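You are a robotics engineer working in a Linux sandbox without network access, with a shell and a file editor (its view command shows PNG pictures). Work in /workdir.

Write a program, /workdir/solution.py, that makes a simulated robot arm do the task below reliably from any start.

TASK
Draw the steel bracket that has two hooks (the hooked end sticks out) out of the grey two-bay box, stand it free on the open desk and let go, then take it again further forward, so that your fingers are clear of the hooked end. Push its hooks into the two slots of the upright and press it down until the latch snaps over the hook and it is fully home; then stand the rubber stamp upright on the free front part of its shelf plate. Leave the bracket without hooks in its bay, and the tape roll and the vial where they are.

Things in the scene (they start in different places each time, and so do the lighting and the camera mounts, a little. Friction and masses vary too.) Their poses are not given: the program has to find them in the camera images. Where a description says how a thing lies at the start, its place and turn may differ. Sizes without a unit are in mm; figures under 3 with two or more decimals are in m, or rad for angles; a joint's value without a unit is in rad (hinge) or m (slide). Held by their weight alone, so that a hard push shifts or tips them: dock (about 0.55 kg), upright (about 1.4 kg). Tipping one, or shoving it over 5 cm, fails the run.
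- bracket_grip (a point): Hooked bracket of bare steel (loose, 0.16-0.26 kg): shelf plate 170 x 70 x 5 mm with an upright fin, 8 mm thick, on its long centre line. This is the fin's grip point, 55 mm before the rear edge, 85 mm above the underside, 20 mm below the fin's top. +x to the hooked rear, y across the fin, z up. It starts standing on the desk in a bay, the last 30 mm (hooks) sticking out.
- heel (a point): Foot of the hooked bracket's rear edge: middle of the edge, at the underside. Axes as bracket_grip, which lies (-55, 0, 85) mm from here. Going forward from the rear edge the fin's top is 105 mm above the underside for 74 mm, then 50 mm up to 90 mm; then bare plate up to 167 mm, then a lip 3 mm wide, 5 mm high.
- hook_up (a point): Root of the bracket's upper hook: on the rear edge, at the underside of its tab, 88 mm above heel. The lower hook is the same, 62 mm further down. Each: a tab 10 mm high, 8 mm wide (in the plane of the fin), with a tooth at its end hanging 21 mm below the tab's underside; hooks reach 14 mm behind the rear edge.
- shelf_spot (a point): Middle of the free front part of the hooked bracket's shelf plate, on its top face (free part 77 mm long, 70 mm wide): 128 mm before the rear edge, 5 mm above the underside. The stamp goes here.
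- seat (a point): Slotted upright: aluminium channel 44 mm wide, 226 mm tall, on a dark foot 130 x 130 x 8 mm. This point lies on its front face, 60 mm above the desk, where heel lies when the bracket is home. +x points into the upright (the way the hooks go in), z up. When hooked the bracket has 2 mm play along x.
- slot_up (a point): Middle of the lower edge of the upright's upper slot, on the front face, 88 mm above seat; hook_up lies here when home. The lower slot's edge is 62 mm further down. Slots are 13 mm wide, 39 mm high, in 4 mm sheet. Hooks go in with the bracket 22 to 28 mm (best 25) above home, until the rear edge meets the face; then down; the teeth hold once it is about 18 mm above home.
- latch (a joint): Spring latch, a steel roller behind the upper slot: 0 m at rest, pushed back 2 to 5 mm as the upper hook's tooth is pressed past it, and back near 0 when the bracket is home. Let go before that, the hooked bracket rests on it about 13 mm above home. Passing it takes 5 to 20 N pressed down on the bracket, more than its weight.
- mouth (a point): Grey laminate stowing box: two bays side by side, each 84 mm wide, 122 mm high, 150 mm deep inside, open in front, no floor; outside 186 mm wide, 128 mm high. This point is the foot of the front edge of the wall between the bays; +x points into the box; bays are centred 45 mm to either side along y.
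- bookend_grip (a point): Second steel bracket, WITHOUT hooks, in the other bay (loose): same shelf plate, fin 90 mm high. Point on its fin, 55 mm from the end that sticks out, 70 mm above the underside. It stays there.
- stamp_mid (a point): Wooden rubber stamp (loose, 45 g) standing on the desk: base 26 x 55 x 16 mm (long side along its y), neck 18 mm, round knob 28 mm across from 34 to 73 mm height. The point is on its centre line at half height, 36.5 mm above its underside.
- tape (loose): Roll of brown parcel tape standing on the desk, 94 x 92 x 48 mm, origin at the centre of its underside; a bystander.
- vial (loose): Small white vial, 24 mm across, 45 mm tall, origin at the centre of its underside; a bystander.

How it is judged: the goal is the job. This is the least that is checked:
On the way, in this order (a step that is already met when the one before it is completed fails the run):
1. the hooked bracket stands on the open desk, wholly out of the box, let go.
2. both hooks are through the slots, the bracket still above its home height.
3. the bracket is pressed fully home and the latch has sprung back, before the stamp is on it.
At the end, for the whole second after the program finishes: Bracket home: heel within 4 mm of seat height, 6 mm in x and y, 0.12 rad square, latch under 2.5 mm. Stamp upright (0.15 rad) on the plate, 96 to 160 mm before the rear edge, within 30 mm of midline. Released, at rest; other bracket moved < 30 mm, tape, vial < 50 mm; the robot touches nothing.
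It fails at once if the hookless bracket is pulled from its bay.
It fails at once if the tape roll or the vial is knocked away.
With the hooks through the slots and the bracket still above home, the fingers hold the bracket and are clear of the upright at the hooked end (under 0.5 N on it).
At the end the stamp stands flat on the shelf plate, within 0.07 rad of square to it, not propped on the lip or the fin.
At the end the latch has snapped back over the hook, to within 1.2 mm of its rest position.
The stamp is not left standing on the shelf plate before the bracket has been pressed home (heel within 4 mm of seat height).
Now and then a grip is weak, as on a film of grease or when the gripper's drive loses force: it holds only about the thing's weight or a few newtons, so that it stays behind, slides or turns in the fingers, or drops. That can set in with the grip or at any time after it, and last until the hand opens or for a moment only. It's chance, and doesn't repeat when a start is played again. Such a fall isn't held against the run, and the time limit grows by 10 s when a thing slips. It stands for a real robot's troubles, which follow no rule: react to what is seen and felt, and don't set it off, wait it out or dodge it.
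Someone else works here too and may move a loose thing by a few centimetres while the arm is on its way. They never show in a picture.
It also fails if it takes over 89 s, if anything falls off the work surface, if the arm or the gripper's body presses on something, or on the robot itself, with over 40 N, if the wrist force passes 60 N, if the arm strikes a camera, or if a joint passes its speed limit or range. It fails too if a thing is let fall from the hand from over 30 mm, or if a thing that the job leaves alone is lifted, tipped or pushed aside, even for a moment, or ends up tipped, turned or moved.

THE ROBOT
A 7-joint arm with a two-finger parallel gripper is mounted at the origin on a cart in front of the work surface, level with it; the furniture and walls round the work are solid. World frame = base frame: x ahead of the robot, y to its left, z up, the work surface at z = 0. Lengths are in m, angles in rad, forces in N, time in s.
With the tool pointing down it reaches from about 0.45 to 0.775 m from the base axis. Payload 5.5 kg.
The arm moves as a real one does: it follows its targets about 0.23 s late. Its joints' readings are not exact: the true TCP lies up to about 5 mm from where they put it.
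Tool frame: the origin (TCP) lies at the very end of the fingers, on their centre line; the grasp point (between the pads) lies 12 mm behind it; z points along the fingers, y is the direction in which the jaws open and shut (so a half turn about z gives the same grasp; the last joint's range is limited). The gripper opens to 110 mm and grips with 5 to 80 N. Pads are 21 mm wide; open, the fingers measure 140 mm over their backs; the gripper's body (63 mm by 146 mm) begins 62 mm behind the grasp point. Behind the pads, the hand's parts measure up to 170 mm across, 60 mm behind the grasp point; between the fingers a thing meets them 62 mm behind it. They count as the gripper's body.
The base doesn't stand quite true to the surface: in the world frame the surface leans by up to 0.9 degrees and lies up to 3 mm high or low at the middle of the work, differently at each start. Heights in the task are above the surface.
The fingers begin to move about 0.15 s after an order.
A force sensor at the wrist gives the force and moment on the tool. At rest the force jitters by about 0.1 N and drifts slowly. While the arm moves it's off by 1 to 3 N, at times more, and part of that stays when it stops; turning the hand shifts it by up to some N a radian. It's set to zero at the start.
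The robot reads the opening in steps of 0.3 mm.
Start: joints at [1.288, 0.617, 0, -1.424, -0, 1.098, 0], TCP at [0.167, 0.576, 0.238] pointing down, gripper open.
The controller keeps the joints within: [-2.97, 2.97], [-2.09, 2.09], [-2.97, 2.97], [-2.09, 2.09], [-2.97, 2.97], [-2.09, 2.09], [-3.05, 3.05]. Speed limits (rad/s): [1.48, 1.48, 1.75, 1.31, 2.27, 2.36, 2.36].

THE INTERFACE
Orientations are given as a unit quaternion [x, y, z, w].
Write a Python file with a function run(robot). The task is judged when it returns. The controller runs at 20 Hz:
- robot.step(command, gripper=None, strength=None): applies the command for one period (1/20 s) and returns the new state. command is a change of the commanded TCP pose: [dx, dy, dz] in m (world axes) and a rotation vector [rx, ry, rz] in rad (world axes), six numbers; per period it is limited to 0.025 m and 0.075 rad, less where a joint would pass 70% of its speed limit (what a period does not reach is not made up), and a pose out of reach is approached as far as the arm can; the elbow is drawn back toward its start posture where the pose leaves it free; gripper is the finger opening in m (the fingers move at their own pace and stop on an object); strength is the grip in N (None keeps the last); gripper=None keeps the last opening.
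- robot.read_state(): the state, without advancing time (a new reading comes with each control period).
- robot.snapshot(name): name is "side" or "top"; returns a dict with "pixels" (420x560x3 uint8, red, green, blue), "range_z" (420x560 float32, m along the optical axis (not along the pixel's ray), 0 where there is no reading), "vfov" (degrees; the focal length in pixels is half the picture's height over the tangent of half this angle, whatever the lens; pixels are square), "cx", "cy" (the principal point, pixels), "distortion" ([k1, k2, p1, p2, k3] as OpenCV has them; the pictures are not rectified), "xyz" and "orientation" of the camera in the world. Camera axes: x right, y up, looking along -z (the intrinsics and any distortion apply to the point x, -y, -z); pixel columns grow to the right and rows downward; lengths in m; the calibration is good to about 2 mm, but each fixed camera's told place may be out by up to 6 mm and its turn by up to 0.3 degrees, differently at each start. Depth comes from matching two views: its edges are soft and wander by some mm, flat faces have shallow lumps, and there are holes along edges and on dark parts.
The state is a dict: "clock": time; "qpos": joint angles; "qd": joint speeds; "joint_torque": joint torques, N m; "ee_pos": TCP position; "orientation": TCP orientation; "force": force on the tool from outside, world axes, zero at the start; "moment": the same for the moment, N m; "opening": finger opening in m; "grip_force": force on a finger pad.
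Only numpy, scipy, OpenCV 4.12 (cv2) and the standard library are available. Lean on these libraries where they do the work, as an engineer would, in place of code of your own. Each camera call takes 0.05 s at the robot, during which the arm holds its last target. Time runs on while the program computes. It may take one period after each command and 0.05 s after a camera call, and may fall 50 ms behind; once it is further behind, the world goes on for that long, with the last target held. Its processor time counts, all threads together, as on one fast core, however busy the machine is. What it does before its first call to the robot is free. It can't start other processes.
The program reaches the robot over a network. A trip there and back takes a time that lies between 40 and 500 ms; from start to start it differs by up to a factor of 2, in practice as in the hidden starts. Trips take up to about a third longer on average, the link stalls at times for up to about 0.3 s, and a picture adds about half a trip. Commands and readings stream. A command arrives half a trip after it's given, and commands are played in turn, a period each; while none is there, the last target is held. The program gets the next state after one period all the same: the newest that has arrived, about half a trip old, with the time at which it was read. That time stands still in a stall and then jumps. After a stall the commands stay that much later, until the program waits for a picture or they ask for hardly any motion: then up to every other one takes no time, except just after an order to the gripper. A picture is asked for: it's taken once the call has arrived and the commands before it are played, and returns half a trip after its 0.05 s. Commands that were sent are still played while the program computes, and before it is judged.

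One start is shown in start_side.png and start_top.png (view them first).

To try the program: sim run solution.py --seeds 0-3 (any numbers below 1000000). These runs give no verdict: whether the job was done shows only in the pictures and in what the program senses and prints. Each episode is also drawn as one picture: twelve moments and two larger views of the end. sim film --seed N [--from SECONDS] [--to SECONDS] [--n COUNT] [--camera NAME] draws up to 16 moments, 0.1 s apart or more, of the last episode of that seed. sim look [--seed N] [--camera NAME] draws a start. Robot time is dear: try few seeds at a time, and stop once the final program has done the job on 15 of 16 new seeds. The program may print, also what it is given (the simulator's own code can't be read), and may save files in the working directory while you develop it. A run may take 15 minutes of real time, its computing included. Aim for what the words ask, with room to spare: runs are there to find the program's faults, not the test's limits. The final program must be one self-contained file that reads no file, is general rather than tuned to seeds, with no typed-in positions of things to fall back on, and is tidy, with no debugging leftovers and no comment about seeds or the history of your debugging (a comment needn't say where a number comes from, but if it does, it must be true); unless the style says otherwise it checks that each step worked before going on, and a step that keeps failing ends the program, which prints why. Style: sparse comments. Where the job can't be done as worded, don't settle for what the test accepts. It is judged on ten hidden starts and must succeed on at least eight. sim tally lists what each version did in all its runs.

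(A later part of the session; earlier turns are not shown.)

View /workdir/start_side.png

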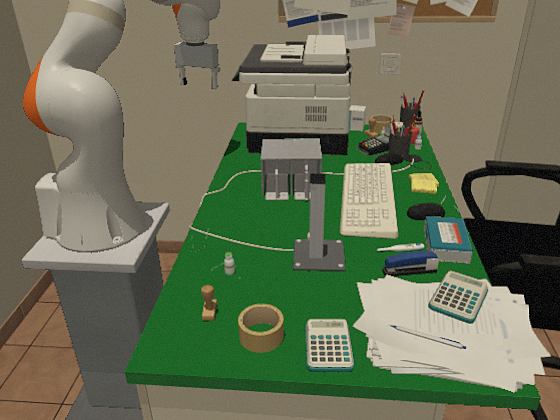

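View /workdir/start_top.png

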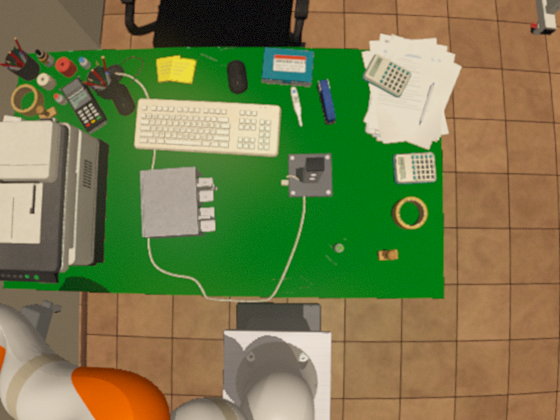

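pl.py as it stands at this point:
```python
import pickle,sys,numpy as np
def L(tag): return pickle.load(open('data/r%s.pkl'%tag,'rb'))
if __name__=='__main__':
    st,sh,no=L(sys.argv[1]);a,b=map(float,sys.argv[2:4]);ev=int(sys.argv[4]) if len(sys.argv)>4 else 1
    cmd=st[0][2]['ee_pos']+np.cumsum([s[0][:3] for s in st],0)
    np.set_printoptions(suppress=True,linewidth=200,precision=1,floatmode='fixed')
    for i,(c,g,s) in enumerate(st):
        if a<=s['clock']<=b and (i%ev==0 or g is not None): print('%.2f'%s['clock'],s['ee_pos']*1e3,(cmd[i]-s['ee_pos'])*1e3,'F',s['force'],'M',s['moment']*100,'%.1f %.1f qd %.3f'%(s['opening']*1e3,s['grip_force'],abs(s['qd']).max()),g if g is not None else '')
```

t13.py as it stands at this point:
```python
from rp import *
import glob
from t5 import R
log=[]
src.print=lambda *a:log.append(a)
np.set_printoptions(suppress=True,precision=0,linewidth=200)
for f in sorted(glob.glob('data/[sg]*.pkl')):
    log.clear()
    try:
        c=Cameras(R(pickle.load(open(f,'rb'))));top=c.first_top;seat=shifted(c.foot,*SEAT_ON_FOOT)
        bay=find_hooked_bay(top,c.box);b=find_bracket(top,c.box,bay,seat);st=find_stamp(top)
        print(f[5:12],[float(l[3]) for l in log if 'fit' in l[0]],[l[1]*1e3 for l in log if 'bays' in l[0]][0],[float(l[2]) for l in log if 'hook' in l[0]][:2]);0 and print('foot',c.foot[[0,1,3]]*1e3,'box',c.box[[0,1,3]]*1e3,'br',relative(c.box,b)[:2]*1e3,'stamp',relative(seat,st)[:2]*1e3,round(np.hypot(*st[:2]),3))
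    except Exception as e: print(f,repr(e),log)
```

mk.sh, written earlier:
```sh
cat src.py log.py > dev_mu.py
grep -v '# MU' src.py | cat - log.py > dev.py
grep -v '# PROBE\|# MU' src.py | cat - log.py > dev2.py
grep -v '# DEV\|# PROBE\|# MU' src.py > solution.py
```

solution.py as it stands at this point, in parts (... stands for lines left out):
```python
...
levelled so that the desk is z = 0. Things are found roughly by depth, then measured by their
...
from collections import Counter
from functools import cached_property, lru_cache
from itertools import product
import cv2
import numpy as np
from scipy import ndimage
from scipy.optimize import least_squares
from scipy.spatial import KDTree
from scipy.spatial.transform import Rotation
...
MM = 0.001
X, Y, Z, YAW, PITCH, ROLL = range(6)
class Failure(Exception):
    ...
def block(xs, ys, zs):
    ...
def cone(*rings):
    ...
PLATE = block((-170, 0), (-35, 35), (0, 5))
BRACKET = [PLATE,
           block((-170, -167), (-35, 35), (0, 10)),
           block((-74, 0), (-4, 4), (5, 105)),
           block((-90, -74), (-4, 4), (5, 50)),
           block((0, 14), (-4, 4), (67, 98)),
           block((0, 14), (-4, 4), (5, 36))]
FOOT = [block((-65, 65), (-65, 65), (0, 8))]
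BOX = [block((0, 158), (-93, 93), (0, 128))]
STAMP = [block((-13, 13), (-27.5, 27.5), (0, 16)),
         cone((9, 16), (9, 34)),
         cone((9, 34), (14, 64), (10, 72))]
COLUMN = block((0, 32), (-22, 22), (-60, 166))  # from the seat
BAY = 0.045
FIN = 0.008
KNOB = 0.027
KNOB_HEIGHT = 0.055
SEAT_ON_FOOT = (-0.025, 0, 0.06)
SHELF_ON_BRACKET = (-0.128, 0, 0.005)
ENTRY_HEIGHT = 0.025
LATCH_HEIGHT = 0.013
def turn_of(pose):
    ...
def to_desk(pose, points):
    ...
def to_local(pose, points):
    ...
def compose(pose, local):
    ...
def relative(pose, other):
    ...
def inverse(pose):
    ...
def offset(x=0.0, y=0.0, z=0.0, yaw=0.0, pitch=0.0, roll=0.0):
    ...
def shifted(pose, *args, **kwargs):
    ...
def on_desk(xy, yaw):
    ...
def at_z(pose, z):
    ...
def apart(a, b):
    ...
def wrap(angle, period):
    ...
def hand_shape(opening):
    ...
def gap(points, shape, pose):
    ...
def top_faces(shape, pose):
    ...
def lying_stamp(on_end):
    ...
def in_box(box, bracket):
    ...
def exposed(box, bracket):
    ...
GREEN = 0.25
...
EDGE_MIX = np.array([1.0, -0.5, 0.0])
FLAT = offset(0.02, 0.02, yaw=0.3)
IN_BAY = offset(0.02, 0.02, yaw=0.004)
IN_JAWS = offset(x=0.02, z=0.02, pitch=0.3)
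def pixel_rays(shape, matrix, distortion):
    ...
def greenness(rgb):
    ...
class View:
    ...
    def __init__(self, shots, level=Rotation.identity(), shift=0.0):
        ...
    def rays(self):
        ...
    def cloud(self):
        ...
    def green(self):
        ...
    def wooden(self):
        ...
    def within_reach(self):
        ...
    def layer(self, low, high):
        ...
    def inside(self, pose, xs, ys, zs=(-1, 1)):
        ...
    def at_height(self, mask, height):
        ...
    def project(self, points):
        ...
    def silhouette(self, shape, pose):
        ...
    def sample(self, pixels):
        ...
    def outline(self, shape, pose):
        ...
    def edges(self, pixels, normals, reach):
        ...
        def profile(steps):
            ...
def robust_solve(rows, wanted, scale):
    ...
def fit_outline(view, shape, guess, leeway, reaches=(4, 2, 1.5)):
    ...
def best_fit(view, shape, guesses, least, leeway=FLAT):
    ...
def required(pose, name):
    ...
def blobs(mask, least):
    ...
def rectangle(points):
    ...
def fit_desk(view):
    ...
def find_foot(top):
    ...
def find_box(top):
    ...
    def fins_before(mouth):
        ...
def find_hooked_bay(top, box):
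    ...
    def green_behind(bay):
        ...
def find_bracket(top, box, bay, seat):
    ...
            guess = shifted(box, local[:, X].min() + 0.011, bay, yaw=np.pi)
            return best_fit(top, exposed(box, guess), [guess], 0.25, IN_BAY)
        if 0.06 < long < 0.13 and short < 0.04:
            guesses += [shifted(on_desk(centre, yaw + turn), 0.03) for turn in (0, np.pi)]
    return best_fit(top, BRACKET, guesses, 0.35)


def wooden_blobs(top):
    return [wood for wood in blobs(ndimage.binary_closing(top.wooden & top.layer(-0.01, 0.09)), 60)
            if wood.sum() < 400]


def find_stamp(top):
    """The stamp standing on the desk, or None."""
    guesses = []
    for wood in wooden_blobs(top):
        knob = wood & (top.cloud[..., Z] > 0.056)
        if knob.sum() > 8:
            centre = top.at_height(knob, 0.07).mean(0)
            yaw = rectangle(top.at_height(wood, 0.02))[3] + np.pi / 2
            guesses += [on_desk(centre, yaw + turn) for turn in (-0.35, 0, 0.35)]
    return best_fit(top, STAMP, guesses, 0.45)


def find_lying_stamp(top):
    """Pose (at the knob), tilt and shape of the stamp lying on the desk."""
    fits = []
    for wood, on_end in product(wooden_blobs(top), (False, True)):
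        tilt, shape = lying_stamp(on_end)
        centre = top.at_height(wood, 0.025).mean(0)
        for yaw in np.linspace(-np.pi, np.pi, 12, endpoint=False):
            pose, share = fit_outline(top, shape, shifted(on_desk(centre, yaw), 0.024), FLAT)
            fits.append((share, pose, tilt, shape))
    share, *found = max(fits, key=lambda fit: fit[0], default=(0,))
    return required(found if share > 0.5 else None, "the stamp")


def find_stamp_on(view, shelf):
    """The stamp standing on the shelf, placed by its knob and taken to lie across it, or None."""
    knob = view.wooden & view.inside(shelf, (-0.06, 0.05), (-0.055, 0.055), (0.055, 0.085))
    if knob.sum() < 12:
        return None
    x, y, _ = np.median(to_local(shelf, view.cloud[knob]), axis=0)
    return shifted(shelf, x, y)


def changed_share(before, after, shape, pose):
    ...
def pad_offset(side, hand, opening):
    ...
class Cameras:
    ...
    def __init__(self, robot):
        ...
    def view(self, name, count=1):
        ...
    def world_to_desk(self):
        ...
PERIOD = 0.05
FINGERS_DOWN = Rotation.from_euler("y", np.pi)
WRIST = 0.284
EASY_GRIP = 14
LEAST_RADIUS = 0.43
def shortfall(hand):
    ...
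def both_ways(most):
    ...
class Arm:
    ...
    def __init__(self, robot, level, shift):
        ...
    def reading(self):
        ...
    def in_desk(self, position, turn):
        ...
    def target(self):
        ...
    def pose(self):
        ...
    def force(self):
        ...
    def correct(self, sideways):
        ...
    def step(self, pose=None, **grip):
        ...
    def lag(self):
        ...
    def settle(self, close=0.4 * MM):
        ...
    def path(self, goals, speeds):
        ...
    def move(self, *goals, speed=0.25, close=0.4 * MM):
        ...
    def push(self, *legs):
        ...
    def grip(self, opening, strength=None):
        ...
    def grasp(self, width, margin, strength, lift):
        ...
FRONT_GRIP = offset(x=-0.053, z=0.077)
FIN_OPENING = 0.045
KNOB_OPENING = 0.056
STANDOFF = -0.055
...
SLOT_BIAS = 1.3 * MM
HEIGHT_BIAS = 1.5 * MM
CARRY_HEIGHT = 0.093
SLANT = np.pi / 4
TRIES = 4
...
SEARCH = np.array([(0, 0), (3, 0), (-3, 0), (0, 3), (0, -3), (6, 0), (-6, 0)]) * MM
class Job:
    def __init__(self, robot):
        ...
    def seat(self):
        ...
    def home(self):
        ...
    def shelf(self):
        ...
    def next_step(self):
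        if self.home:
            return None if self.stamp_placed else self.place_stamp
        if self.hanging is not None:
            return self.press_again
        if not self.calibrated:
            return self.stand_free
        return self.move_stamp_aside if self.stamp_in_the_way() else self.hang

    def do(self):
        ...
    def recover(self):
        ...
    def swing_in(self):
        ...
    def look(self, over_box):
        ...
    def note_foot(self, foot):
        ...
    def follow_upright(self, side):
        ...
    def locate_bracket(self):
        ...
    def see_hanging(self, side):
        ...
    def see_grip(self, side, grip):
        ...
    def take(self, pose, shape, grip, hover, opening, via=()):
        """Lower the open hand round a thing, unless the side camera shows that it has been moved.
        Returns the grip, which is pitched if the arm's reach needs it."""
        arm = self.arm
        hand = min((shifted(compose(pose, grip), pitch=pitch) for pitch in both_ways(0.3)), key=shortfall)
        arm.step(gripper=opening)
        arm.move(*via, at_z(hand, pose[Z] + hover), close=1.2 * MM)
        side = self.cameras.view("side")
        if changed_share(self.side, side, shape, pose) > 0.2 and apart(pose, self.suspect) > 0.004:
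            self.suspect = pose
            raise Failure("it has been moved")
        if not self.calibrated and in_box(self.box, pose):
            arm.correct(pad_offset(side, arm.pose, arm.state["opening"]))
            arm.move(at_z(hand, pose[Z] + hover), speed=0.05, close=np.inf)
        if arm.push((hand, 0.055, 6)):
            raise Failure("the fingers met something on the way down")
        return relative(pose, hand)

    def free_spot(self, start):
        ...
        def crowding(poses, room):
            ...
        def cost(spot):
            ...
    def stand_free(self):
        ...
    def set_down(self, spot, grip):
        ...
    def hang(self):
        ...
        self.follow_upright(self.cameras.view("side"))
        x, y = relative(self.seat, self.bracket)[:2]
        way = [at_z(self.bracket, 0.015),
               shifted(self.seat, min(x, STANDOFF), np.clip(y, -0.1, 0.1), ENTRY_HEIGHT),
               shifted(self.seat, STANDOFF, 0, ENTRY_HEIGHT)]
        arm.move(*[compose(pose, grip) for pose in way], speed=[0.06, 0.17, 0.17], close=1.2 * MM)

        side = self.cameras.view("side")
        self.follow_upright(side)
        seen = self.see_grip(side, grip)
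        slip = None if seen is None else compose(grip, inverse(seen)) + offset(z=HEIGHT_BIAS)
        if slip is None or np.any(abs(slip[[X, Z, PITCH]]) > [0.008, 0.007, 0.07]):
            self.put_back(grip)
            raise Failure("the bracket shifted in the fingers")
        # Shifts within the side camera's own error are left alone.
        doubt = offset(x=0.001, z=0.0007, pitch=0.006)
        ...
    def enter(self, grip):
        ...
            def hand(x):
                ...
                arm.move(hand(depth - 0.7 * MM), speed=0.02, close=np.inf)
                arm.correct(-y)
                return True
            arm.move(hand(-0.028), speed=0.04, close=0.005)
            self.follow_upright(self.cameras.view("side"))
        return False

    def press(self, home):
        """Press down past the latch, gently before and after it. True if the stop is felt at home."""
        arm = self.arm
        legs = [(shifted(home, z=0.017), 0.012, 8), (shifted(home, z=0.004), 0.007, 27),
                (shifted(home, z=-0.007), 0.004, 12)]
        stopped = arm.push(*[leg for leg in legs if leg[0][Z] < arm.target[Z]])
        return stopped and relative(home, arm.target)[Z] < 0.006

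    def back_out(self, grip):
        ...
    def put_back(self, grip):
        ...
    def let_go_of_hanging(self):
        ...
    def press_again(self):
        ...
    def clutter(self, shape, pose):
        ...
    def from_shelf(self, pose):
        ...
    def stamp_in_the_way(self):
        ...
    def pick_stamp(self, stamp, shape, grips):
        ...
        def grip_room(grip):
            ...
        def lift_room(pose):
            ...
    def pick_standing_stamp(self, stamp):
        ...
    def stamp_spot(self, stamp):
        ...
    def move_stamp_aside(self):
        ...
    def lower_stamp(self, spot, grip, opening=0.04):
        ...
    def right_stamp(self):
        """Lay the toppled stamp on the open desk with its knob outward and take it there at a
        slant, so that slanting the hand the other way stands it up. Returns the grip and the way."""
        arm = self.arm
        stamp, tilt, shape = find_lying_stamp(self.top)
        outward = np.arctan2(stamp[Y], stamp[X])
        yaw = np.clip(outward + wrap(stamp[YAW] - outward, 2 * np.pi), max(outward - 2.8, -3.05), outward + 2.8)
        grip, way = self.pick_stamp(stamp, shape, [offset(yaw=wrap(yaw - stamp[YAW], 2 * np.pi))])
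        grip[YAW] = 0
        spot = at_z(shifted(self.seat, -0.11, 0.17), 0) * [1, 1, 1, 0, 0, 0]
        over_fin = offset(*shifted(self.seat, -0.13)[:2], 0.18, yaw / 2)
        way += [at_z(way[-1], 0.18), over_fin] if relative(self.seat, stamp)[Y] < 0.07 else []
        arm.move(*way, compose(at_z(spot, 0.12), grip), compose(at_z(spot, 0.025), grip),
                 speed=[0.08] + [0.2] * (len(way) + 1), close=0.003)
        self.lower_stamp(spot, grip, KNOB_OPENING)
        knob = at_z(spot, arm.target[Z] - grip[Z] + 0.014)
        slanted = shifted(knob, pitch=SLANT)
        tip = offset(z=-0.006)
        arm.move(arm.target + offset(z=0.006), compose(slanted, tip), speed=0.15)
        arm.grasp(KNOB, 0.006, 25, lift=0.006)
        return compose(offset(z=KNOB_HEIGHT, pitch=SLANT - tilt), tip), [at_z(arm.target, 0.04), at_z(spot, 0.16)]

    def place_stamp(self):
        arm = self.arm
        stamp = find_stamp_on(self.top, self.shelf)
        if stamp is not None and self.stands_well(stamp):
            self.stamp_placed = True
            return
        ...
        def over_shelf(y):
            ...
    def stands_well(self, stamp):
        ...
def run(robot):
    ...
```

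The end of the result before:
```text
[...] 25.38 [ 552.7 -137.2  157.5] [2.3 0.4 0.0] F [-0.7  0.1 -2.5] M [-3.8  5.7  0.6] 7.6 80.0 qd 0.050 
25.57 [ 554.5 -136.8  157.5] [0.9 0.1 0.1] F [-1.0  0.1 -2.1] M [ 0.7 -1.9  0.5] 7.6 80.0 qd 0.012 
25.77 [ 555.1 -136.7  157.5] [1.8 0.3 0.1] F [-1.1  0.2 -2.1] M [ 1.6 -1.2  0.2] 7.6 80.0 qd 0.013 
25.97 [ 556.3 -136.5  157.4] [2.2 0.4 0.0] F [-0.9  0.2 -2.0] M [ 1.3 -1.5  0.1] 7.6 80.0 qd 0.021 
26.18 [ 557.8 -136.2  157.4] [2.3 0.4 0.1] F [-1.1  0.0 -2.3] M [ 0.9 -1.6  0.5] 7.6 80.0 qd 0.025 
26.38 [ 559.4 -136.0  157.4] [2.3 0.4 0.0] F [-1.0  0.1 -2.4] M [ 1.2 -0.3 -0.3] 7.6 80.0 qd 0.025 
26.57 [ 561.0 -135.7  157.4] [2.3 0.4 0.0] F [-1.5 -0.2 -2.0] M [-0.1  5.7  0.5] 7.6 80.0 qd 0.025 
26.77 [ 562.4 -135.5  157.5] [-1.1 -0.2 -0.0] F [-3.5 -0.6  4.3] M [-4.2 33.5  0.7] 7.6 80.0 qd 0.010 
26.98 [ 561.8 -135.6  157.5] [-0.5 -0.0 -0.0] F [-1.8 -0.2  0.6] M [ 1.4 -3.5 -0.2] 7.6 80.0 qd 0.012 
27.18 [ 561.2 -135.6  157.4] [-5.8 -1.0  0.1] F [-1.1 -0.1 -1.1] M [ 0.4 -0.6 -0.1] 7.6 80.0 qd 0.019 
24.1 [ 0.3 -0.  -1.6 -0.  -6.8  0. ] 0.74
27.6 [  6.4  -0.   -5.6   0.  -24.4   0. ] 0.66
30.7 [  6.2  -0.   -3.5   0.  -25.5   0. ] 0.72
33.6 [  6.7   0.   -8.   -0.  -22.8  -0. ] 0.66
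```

```bash
cd /workdir; python3 pl.py 40511 24.9 25.7 1 | cut -c1-120; python3 pl.py 40511 26.4 27 1 | cut -c1-120
```

```text
24.93 [ 536.7 -140.6  157.7] [12.8  2.8 -0.1] F [-0.8  0.1 -2.3] M [ 1.4 -1.7 -0.3] 7.6 80.0 qd 0.161 
24.98 [ 539.3 -140.0  157.7] [11.5  2.5 -0.1] F [-0.6 -0.5 -2.9] M [ 1.7 -2.3 -0.2] 7.6 80.0 qd 0.156 
25.02 [ 541.7 -139.4  157.6] [10.2  2.1 -0.1] F [-0.4 -0.1 -2.0] M [ 1.4 -3.7  0.7] 7.6 80.0 qd 0.145 
25.07 [ 543.9 -138.9  157.6] [ 9.1  1.8 -0.1] F [-0.6  0.0 -1.7] M [ 1.8 -3.1  0.4] 7.6 80.0 qd 0.129 
25.12 [ 545.9 -138.5  157.6] [ 8.0  1.6 -0.0] F [-0.3  0.2 -1.8] M [ 1.9 -2.3 -0.0] 7.6 80.0 qd 0.116 
25.18 [ 547.7 -138.1  157.6] [ 6.9  1.3 -0.0] F [-0.4  0.2 -1.7] M [ 2.6 -2.0  0.3] 7.6 80.0 qd 0.102 
25.23 [ 549.2 -137.8  157.5] [ 5.6  1.1 -0.0] F [-1.0  0.2 -1.8] M [ 1.6 -2.5  0.1] 7.6 80.0 qd 0.091 
25.27 [ 550.6 -137.6  157.5] [4.4 0.8 0.0] F [-0.6  0.4 -1.8] M [ 2.7 -2.7 -0.1] 7.9 45.0 qd 0.080 
25.32 [ 551.7 -137.3  157.5] [3.2 0.6 0.0] F [-0.7  0.2 -1.1] M [ 1.0 -0.7  0.2] 7.9 16.1 qd 0.067 
25.38 [ 552.7 -137.2  157.5] [2.3 0.4 0.0] F [-0.7  0.1 -2.5] M [-3.8  5.7  0.6] 7.6 80.0 qd 0.050 
25.42 [ 553.3 -137.0  157.5] [1.7 0.3 0.1] F [-1.0  0.2 -1.9] M [ 1.4 -3.1  0.1] 7.6 80.0 qd 0.040 
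25.48 [ 553.9 -136.9  157.5] [1.1 0.2 0.1] F [-0.8  0.1 -2.1] M [ 1.5 -2.3 -0.5] 7.6 80.0 qd 0.027 
25.52 [ 554.2 -136.9  157.5] [0.8 0.1 0.1] F [-0.9  0.0 -2.2] M [ 0.9 -2.3  0.2] 7.6 80.0 qd 0.019 
25.57 [ 554.5 -136.8  157.5] [0.9 0.1 0.1] F [-1.0  0.1 -2.1] M [ 0.7 -1.9  0.5] 7.6 80.0 qd 0.012 
25.62 [ 554.6 -136.8  157.5] [1.1 0.2 0.1] F [-0.9 -0.0 -2.2] M [ 1.7 -2.3  0.0] 7.6 80.0 qd 0.009 
25.68 [ 554.7 -136.8  157.5] [1.4 0.2 0.1] F [-1.0  0.0 -2.2] M [ 0.9 -0.9 -0.4] 7.6 80.0 qd 0.008 
26.43 [ 559.8 -135.9  157.4] [2.3 0.4 0.0] F [-1.1 -0.1 -2.3] M [ 1.0 -1.2  0.1] 7.6 80.0 qd 0.027 
26.48 [ 560.2 -135.8  157.4] [2.3 0.4 0.0] F [-1.1  0.2 -2.4] M [ 1.4 -1.3  0.3] 7.6 80.0 qd 0.025 
26.52 [ 560.6 -135.7  157.4] [2.3 0.4 0.0] F [-1.1 -0.2 -2.3] M [ 0.5 -1.9  0.0] 7.6 80.0 qd 0.026 
26.57 [ 561.0 -135.7  157.4] [2.3 0.4 0.0] F [-1.5 -0.2 -2.0] M [-0.1  5.7  0.5] 7.6 80.0 qd 0.025 
26.62 [ 561.3 -135.6  157.4] [2.3 0.4 0.0] F [-2.3 -0.3 -0.8] M [-3.1 22.7  0.3] 7.6 80.0 qd 0.025 
26.68 [ 561.7 -135.6  157.4] [-0.4 -0.1  0.1] F [-3.4 -0.6  1.1] M [-5.9 40.9  0.6] 7.6 80.0 qd 0.026 
26.73 [ 562.1 -135.5  157.4] [-0.7 -0.1  0.0] F [-4.3 -0.6  3.0] M [-6.4 49.9  0.4] 7.6 80.0 qd 0.026 
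26.77 [ 562.4 -135.5  157.5] [-1.1 -0.2 -0.0] F [-3.5 -0.6  4.3] M [-4.2 33.5  0.7] 7.6 80.0 qd 0.010 
26.82 [ 562.4 -135.5  157.5] [-1.1 -0.1 -0.1] F [-2.4 -0.5  3.1] M [-1.0  2.1 -0.1] 7.6 80.0 qd 0.011 
26.88 [ 562.3 -135.6  157.5] [-0.9 -0.1 -0.1] F [-1.4 -0.2  2.2] M [  0.9 -19.7  -0.8] 7.6 80.0 qd 0.016 
26.93 [ 562.0 -135.6  157.5] [-0.7 -0.1 -0.1] F [-1.5 -0.2  1.6] M [  1.7 -10.1   0.7] 7.6 80.0 qd 0.015 
26.98 [ 561.8 -135.6  157.5] [-0.5 -0.0 -0.0] F [-1.8 -0.2  0.6] M [ 1.4 -3.5 -0.2] 7.6 80.0 qd 0.012
```

```bash
cd /workdir; python3 - <<'E'
s=open('src.py').read()
def rep(a,b):
    global s
    assert s.count(a)==1,(s.count(a),a)
    s=s.replace(a,b)
def between(a,b,new):
    global s
    i=s.index(a);j=s.index(b,i); s=s[:i]+new+s[j:]
between('''
        side = self.cameras.view("side")
        self.follow_upright(side)
        seen = self.see_grip''',"    def press(self, home)",'''        entered, grip = self.enter(grip)
        seated = entered and self.press(shifted(arm.target, z=-ENTRY_HEIGHT))
        if not seated and self.see_hanging(self.cameras.view("side")) is None and self.back_out(grip):
            self.put_back(grip)
            raise Failure("the hooks did not go into the slots")
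        self.let_go_of_hanging()

    def check_grip(self, side, grip):
        """Allow for a small slip and say if there was one; put the bracket back after a large one."""
        seen = self.see_grip(side, grip)
        if seen is None or np.any(abs(inverse(seen) - inverse(FRONT_GRIP))[[X, Z, PITCH]] > [0.01, 0.012, 0.08]):
            self.put_back(grip)
            raise Failure("the bracket shifted in the fingers")
        slip = compose(grip, inverse(seen)) + offset(z=HEIGHT_BIAS)
        print("slip", slip)  # DEV
        doubt = offset(x=0.001, z=0.0007, pitch=0.006)
        return relative(slip - np.clip(slip, -doubt, doubt), grip), abs(slip[Z]) > 2.5 * MM

    def enter(self, grip):
        """Push the hooks in until the rear edge meets the face, searching if they are stopped.
        Returns whether they went in, and the grip as last seen."""
        arm = self.arm
        search = iter(SEARCH)
        for _ in SEARCH:
            side = self.cameras.view("side")
            self.follow_upright(side)
            grip, slipped = self.check_grip(side, grip)
            if slipped:
                search = iter(SEARCH)
            y, z = next(search)

            def hand(x):
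                return compose(shifted(self.seat, x, SLOT_BIAS + y, ENTRY_HEIGHT + z), grip)

            arm.move(hand(-0.028), hand(-0.02), speed=[0.06, 0.025], close=1.2 * MM)
            touched = arm.push((hand(-0.01), 0.008, 1.4), (hand(-0.005), 0.012, 1.4), (hand(0.007), 0.005, 1.4))
            depth = relative(hand(0), arm.target)[X]
            print("enter", y, z, touched, depth * 1000)  # DEV
            if depth > -0.007:
                arm.move(hand(depth - 0.7 * MM), speed=0.02, close=np.inf)
                for side in (0.006, -0.006):  # PROBE
                    arm.push((shifted(hand(depth - 0.7 * MM), y=side), 0.004, 1.2))  # PROBE
                    print("side", relative(hand(0), arm.target)[Y] * 1000)  # PROBE
                    arm.move(hand(depth - 0.7 * MM), speed=0.02)  # PROBE
                arm.correct(-y)
                return True, grip
            arm.move(hand(-0.028), speed=0.04, close=1.2 * MM)
        return False, grip

''')
between("def wooden_blobs","def find_stamp_on",'''def wooden_blobs(top):
    return blobs(ndimage.binary_closing(top.wooden & top.layer(-0.01, 0.09)), 60)


def find_stamp(top):
    """The stamp standing on the desk, or None."""
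    guesses = []
    for knob in blobs(top.wooden & top.layer(0.056, 0.09), 9):
        centre, long, _, _ = rectangle(top.at_height(knob, 0.07))
        if long < 0.045:
            guesses += [on_desk(centre, yaw) for yaw in np.arange(6) * np.pi / 6]
    return best_fit(top, STAMP, guesses, 0.55)


def find_lying_stamp(top, tape):
    """Pose (at the knob), tilt and shape of the stamp lying on the desk, outside the mask `tape`."""
    fits = []
    for wood, on_end in product(blobs(top.wooden & top.layer(-0.01, 0.065) & ~tape, 60), (False, True)):
        tilt, shape = lying_stamp(on_end)
        centre = top.at_height(wood, 0.025).mean(0)
        for yaw in np.linspace(-np.pi, np.pi, 12, endpoint=False) if wood.sum() < 400 else []:
            pose, share = fit_outline(top, shape, shifted(on_desk(centre, yaw), 0.024), FLAT)
            fits.append((share, pose, tilt, shape))
    share, *found = max(fits, key=lambda fit: fit[0], default=(0,))
    print("lying", sorted([np.round([f[0], f[1][YAW], f[2]], 2).tolist() for f in fits])[::-1][:6])  # DEV
    return required(found if share > 0.5 else None, "the stamp standing or lying free")


def tape_mask(top):
    rolls = [wood for wood in blobs(top.wooden & top.layer(-0.01, 0.065), 300)]
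    return ndimage.binary_dilation(np.any(rolls + [np.zeros_like(top.green)], axis=0))


''')
between("def wooden_blobs","def find_stamp(","")
rep('''    rolls = [wood for wood in blobs(top.wooden & top.layer(-0.01, 0.065), 300)]
    return ndimage.binary_dilation(np.any(rolls + [np.zeros_like(top.green)], axis=0))''','''    rolls = blobs(top.wooden & top.layer(-0.01, 0.065), 300)
    return ndimage.binary_dilation(sum(rolls, np.zeros_like(top.green)))''')
rep("find_lying_stamp(self.top)","find_lying_stamp(self.top, tape_mask(self.cameras.first_top))")
open('src.py','w').write(s)
E
cat > knock.py <<'E'
_ps=Job.place_stamp
def _knock(self):
    if not hasattr(self,'knocked'):
        self.knocked=True
        st=find_stamp(self.top); grip,way=self.pick_standing_stamp(st)
        spot=at_z(shifted(self.seat,-.10,.17),0)
        k=int(self.box[0]*1e4)%3
        yaw,pit,rol=[(.5,-1.,0),(-.6,.8,0),(0,0,.9)][k]
        self.arm.move(*way,at_z(shifted(self.seat,-.13),.24),shifted(spot,z=.2),shifted(shifted(spot,z=.06,yaw=yaw),pitch=pit*.7,roll=-rol*.85),speed=.2)
        self.arm.grip(.07); self.arm.move(self.arm.target+offset(z=.08)); raise Failure('knocked')
    _ps(self)
_knock.__name__='place_stamp'
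Job.place_stamp=_knock
E
cat >> mk.sh <<'E'
cat dev2.py knock.py > dev_k.py
E
sh mk.sh; sed -i 's/\[l\[1\]\*1e3 for l in log if .bays. in l\[0\]\]\[0\],.*\[:2\]);0 and print(/tape_mask(top).sum(),/' t13.py; python3 t13.py | cut -c1-50,100-; sim run dev_db.py --seeds 11,12 | grep -v ' fit \|follow\|foot\|change'; sim run dev_k.py --seeds 13 | grep -v ' fit \|follow\|foot\|change'
```

```text
g0_948. [0.93, 0.72, 0.55, 0.97] 535 foot [ 630. -] stamp [-169. -157.] 0.536
g1_946. [0.92, 0.7, 0.62, 0.89] 600 foot [ 651. -1 stamp [-119. -191.] 0.632
g2_945. [0.98, 0.63, 0.54, 0.95] 633 foot [ 651. -] stamp [ -42. -266.] 0.667
g3_943. [0.96, 0.76, 0.63, 0.94] 633 foot [ 616. -] stamp [-192. -166.] 0.446
g4_979. [1.0, 0.7, 0.59, 1.0] 535 foot [ 639. -170tamp [-162.  -63.] 0.496
g5_976. [1.0, 0.69, 0.6, 0.95] 0 foot [ 665. -158.amp [-168. -178.] 0.537
g6_982. [1.0, 0.7, 0.59, 0.95] 523 foot [ 635. -20stamp [ -82. -144.] 0.622
g7_985. [1.0, 0.7, 0.6, 0.93] 621 foot [ 678. -155tamp [-269. -128.] 0.449
s33728. [1.0, 0.73, 0.57, 0.88] 530 foot [ 649. -1 stamp [-255.  -93.] 0.463
s33861. [1.0, 0.67, 0.57, 0.92] 556 foot [ 623. -1 stamp [-145. -157.] 0.574
s34072. [1.0, 0.73, 0.59, 0.87] 611 foot [ 606. -1 stamp [-191.  -98.] 0.435
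s34753. [0.91, 0.7, 0.57, 0.88] 587 foot [ 635.  - stamp [-179. -114.] 0.448
s35411. [0.94, 0.69, 0.56, 0.9] 645 foot [ 631. -1 stamp [-155. -213.] 0.592
s35451. [0.95, 0.7, 0.54, 0.86] 505 foot [ 659. -1 stamp [-218. -225.] 0.488
s35683. [0.99, 0.68, 0.58, 0.94] 581 foot [ 613. -] stamp [-162. -103.] 0.489
s35691. [0.95, 0.72, 0.58, 0.94] 545 foot [ 657.  ] stamp [-166. -311.] 0.55
s36222. [0.96, 0.73, 0.58, 0.95] 547 foot [ 610. -] stamp [-132. -251.] 0.555
s36344. [0.95, 0.72, 0.56, 0.94] 654 foot [ 620. -] stamp [-188.  -86.] 0.439
s36386. [0.91, 0.57, 0.58, 0.98] 0 foot [ 616.  -9stamp [-162. -159.] 0.458
s36491. [1.0, 0.72, 0.54, 0.93] 526 foot [ 642. -2 stamp [ -75. -139.] 0.632
s37019. [1.0, 0.7, 0.57, 0.94] 529 foot [ 625. -20stamp [ -70. -158.] 0.658
s37181. [0.95, 0.73, 0.61, 0.98] 519 foot [597. -7tamp [-137. -180.] 0.486
s37294. [0.96, 0.69, 0.53, 0.98] 0 foot [621. -92.mp [-179. -128.] 0.473
s38012. [1.0, 0.71, 0.59, 0.97] 642 foot [ 628. -1 stamp [-193.  -22.] 0.456
s38135. [0.92, 0.67, 0.56, 0.88] 575 foot [ 615. -] stamp [-155. -116.] 0.51
s38602. [0.9, 0.72, 0.59, 0.8] 634 foot [ 644. -23stamp [-181.  -39.] 0.51
s38654. [0.94, 0.71, 0.6, 0.92] 635 foot [ 618. -1 stamp [-210. -202.] 0.484
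s39150. [1.0, 0.73, 0.56, 0.92] 594 foot [ 632. -2 stamp [-238.  -52.] 0.424
s39893. [1.0, 0.71, 0.61, 0.92] 566 foot [ 647. -1 stamp [-203. -219.] 0.581
s40029. [0.98, 0.72, 0.57, 0.88] 625 foot [ 662. -] stamp [-220. -135.] 0.474
s40509. [1.0, 0.73, 0.58, 0.92] 579 foot [ 603. -1 stamp [-157.  -64.] 0.463
s40610. [0.92, 0.72, 0.58, 0.93] 526 foot [ 638.  ] stamp [-142. -272.] 0.533
seed 11: ran (51.99 s, 0.33 s of it while the program computed)
  peaks (forces smoothed over 0.04 s; joint_speed as a share of its limit): {'wrist_N': 24.93, 'joint_speed': 0.6}
  printed:
      0.8 seat [588.3, -198.7, 60.0, -192.3, 0.0, 0.0] box [418.7, 252.5, 0.0, 1422.0, 0.0, 0.0] bracket [459.2, 218.4, 0.0, -1720.4, 0.0, 0.0]
      3.3 == stand free
      3.3 spot [538.2, 14.9, 0.0, -192.3, 0.0, 0.0]
      5.1    pads 0.0 53.3
     15.1 set down True [0.2, 0.1, 0.0, 0.1, -0.5, 0.1]
     17.7 miss [1.5, 1.4, -0.0, 9.9, 0.5, -0.1] 0.0
     17.7 == hang
     25.8 slip [0.3, -0.0, 0.9, -0.0, -4.4, -0.0]
     30.4 enter 0.0 0.0 True -0.9907088980387772
     36.2 press False [-0.0, 0.0, -7.0, 0.0, 0.0, 0.0]
     36.2 hanging [0.4, 0.0, 4.2, 0.0, -27.5, 0.0]
     37.7 hanging [0.6, -0.0, 0.2, -0.0, -22.6, -0.0]
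     37.7 == place stamp
     37.7 stamp [408.9, -268.8, 0.0, 632.2, 0.0, 0.0] grip [0.0, 0.0, 50.0, 0.0, 0.0, 0.0] 0.01938839926222298
     43.5 escape [0.0, 0.0, 8.0, 0.0, 0.0, 0.0]
     48.9 lowered True [0.0, -0.0, -0.6, 0.0, 0.0, 0.0]
     50.5 placed [4.9, -2.9, 0.0, -0.0, 0.0, 0.0]
     50.5 done: the bracket is home and the stamp stands on it
    log 35683
seed 12: ran (32.42 s, 0.51 s of it while the program computed)
  peaks (forces smoothed over 0.04 s; joint_speed as a share of its limit): {'wrist_N': 4.29, 'joint_speed': 0.47}
  printed:
      0.7 seat [633.7, -101.3, 60.0, -132.2, 0.0, 0.0] box [438.2, 312.7, 0.0, 1414.3, 0.0, 0.0] bracket [478.1, 278.1, 0.0, -1727.8, 0.0, 0.0]
      3.3 == stand free
      3.3 spot [625.1, 61.3, 0.0, -132.2, 0.0, 0.0]
      5.1    pads 3.0 43.5
     14.4 set down True [-0.1, -0.0, 2.4, 0.0, 0.3, -0.1]
     17.1 miss [4.9, 6.2, 0.0, 4.0, -0.3, 0.1] 0.0
     17.1 == hang
    INJECT 24.3583
     25.4 hang: it slipped out of the fingers
     30.6 box [158.0, 0.0, 0.0, -3141.5, 0.0, 0.0]
     30.6 stopped: cannot see the hooked bracket standing or hanging anywhere
    log 35451
seed 11 drawn, picture: /workdir/pics/film_50_11.png
seed 12 drawn, picture: /workdir/pics/film_50_12.png
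2 run
seed 13: ran (64.99 s, 0.22 s of it while the program computed)
  peaks (forces smoothed over 0.04 s; joint_speed as a share of its limit): {'wrist_N': 29.5, 'joint_speed': 0.59}; upsets: ['upright was moved 32 mm at 11.0 s']
  printed:
      0.7 seat [637.5, -130.7, 60.0, -96.6, 0.0, 0.0] box [502.8, 287.9, 0.0, 1369.2, 0.0, 0.0] bracket [541.2, 251.3, 0.0, -1770.7, 0.0, 0.0]
      3.3 == stand free
      3.3 spot [543.5, 39.1, 0.0, -96.6, 0.0, 0.0]
      5.1    pads 5.5 58.0
     15.7 set down True [0.6, 0.3, -0.1, 0.1, -1.2, 0.3]
     18.4 miss [3.6, 4.2, -0.0, 4.9, 1.2, -0.3] 0.0
     18.4 == hang
     26.5 slip [-0.8, 0.0, -0.0, 0.0, -1.2, 0.0]
     31.3 enter 0.0 0.0 True -0.20429079674684453
     35.9 press True [0.0, -0.0, -0.6, 0.0, 0.0, 0.0]
     37.1 hanging [-0.1, 0.0, -0.6, -0.0, -20.0, 0.0]
     37.1 == place stamp
     37.1 stamp [406.8, -244.4, 0.0, -284.4, 0.0, 0.0] grip [0.0, 0.0, 50.0, 0.0, 0.0, 0.0] 0.03527565489368013
     42.7 escape [0.0, 0.0, 8.0, 0.0, 0.0, 0.0]
     48.1 place stamp: knocked
     49.9 == place stamp
     49.9 stamp [530.3, -12.6, 0.0, -113.2, 0.0, 0.0] grip [0.0, 0.0, 50.0, 0.0, 0.0, 0.0] 0.04924607225523207
     57.0 escape [0.0, 0.0, 8.0, 0.0, 0.0, 0.0]
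     62.0 lowered True [0.0, -0.0, -0.7, 0.0, 0.0, -0.0]
     63.5 placed [1.4, -10.2, 0.0, -0.0, 0.0, 0.0]
     63.5 done: the bracket is home and the stamp stands on it
    log 40029
seed 13 drawn, picture: /workdir/pics/film_51_13.png
1 run
```

View /workdir/pics/film_50_12.png

```bash
cd /workdir; python3 pl.py 35683 30.3 37 4 | cut -c1-120
```

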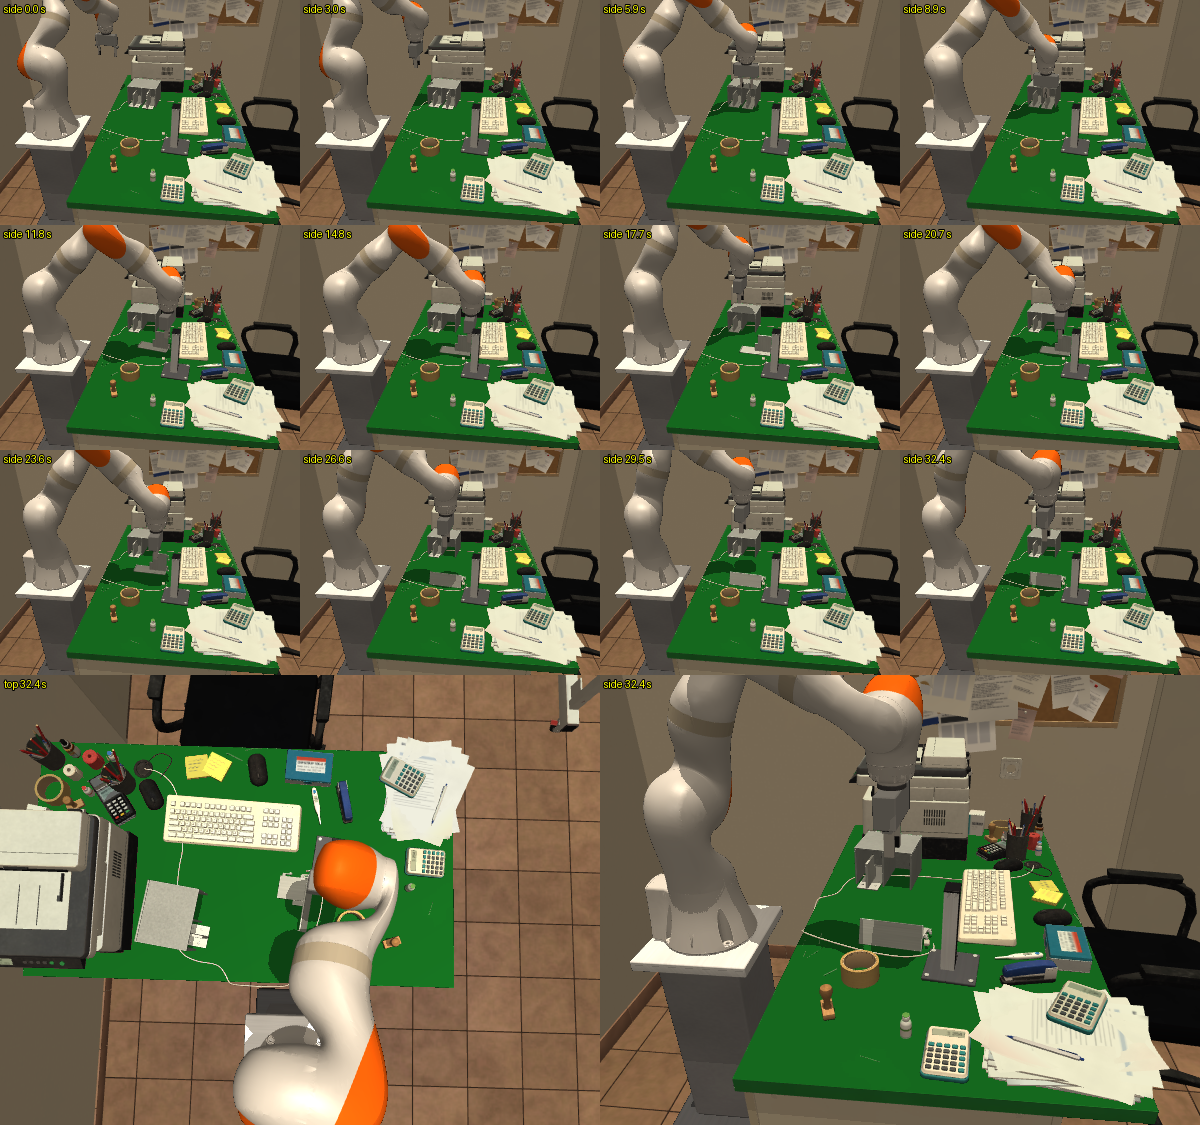

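```text
30.40 [ 539.4 -187.7  161.5] [-0.5  0.1  0.1] F [-0.5  0.4 -1.8] M [ 2.0  1.2 -0.5] 7.6 71.8 qd 0.012 
30.61 [ 538.9 -187.6  161.5] [-0.7  0.1  0.1] F [-0.5  0.6 -1.8] M [ 1.8  0.3 -0.3] 7.6 71.8 qd 0.004 
30.80 [ 538.5 -187.5  161.5] [-0.3  0.0 -1.7] F [-0.6  0.4 -1.9] M [ 1.5  1.3 -0.6] 7.6 71.8 qd 0.010 
31.01 [ 538.2 -187.4  160.6] [-0.0 -0.0 -3.2] F [-0.4  0.1 -1.5] M [ 1.5  0.8 -0.7] 7.6 71.8 qd 0.018 
31.20 [ 538.2 -187.4  158.6] [ 0.1 -0.0 -3.6] F [-0.6  0.5 -1.8] M [ 0.9  0.7 -0.6] 7.6 71.8 qd 0.023 
31.40 [ 538.2 -187.4  156.3] [ 0.1 -0.0 -3.3] F [-0.5  0.5 -1.8] M [ 1.2  1.4 -0.7] 7.6 71.8 qd 0.023 
31.61 [ 538.2 -187.4  154.0] [ 0.1 -0.0 -2.4] F [-0.2  0.3 -1.7] M [ 1.6  1.0 -0.4] 7.6 71.8 qd 0.018 
31.81 [ 538.2 -187.4  152.3] [ 0.1 -0.0 -2.1] F [-0.0  0.3 -1.8] M [ 1.8  0.7 -0.1] 7.6 71.8 qd 0.015 
32.00 [ 538.2 -187.4  151.0] [ 0.1 -0.0 -2.1] F [-1.1  0.3 -0.7] M [ 4.1 17.3 -0.5] 7.6 71.8 qd 0.011 
32.20 [ 538.0 -187.4  149.6] [ 0.2 -0.0 -2.1] F [-3.5  0.6  1.3] M [11.2 54.9 -3.1] 7.6 71.8 qd 0.014 
32.41 [ 538.0 -187.4  148.1] [ 0.2 -0.0 -2.1] F [-3.9  0.7  3.4] M [13.7 60.7 -3.6] 7.6 71.8 qd 0.012 
32.60 [ 538.2 -187.5  146.9] [ 0.1 -0.0 -2.3] F [-3.2  0.9  5.8] M [11.8 50.5 -4.6] 7.6 71.8 qd 0.015 
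32.80 [ 538.4 -187.5  145.6] [-0.1  0.0 -2.4] F [-0.7  0.7  6.8] M [ 7.4  6.0 -4.7] 7.6 71.8 qd 0.014 
33.00 [ 538.5 -187.5  144.2] [-0.2  0.0 -2.4] F [-0.3  0.9  6.8] M [ 6.7  0.3 -6.2] 7.6 71.8 qd 0.014 
33.20 [ 538.5 -187.5  142.8] [-0.2  0.0 -2.3] F [-0.5  1.0  6.9] M [ 7.9 -1.5 -5.3] 7.6 71.8 qd 0.012 
33.40 [ 538.5 -187.5  141.5] [-0.2  0.0 -1.8] F [-0.3  0.7  6.6] M [ 8.8 -2.1 -5.0] 7.6 71.8 qd 0.013 
33.60 [ 538.5 -187.5  140.4] [-0.2  0.0 -1.5] F [-0.3  0.4  6.6] M [ 7.4 -0.8 -4.7] 7.6 71.8 qd 0.010 
33.80 [ 538.5 -187.5  139.6] [-0.2  0.0 -1.5] F [-0.2  0.5  6.4] M [ 8.6 -1.3 -4.9] 7.6 71.8 qd 0.008 
34.00 [ 538.5 -187.5  138.8] [-0.2  0.0 -1.5] F [-0.1  0.6  6.8] M [ 9.1 -1.0 -4.3] 7.6 71.8 qd 0.007 
34.20 [ 538.5 -187.5  138.0] [-0.2  0.0 -1.5] F [-0.3  0.6  6.7] M [ 9.3 -0.9 -4.2] 7.6 71.8 qd 0.008 
34.40 [ 538.5 -187.6  137.2] [-0.2  0.1 -1.5] F [-0.9  0.2  7.8] M [-0.4  4.2 -7.5] 7.6 80.0 qd 0.006 
34.60 [ 538.5 -187.6  136.4] [-0.2  0.1 -1.5] F [-1.2  0.4  8.2] M [ 3.0  7.3 -7.3] 7.6 80.0 qd 0.007 
34.80 [ 538.5 -187.6  135.6] [-0.2  0.1 -1.5] F [-0.4  0.6  7.9] M [ 2.9  5.5 -6.6] 7.6 80.0 qd 0.007 
35.01 [ 538.5 -187.6  134.8] [-0.2  0.1 -1.5] F [0.1 0.4 7.5] M [ 1.0 -0.1 -6.8] 7.6 80.0 qd 0.009 
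35.21 [ 538.5 -187.6  134.0] [-0.2  0.1 -1.5] F [0.5 0.6 6.1] M [-1.0 -8.7 -7.0] 7.6 80.0 qd 0.008 
35.40 [ 538.6 -187.6  133.2] [-0.3  0.1 -1.5] F [1.2 0.1 4.9] M [ -2.8 -18.4  -6.1] 7.6 80.0 qd 0.007 
35.60 [ 538.6 -187.6  132.3] [-0.3  0.1 -1.4] F [2.0 0.3 3.4] M [ -5.4 -27.1  -6.6] 7.6 80.0 qd 0.009 
35.80 [ 538.6 -187.6  131.5] [-0.3  0.1 -1.4] F [ 2.4 -0.1  1.9] M [ -6.5 -34.5  -6.2] 7.6 80.0 qd 0.008 
36.00 [ 538.5 -187.6  130.6] [-0.2  0.0 -1.0] F [ 2.5 -0.2  0.2] M [ -5.7 -30.0  -3.3] 7.6 80.0 qd 0.010 
36.20 [ 538.5 -187.5  129.9] [-0.1  0.0 -0.3] F [ 2.5 -0.2 -0.9] M [ -4.3 -24.8  -2.5] 7.6 80.0 qd 0.004 
36.42 [ 538.4 -187.5  129.6] [-0.1  0.0 -0.1] F [ 2.1 -0.2 -1.0] M [ -1.4 -17.4  -2.2] 7.6 80.0 qd 0.001 0.045
36.58 [ 538.4 -187.5  129.6] [-0.1  0.0 -0.0] F [ 2.2 -0.2 -1.2] M [ -2.4 -18.5  -1.5] 7.6 80.0 qd 0.001 
36.78 [ 538.3 -187.5  129.6] [ 0.0 -0.0 -0.0] F [-0.4  0.4  0.1] M [ 2.4  2.6 -0.7] 42.5 0.0 qd 0.001 
36.98 [ 538.3 -187.5  129.6] [-0.0  0.0  5.7] F [-0.5  0.4  0.1] M [2.0 2.5 0.2] 44.8 0.0 qd 0.000
```

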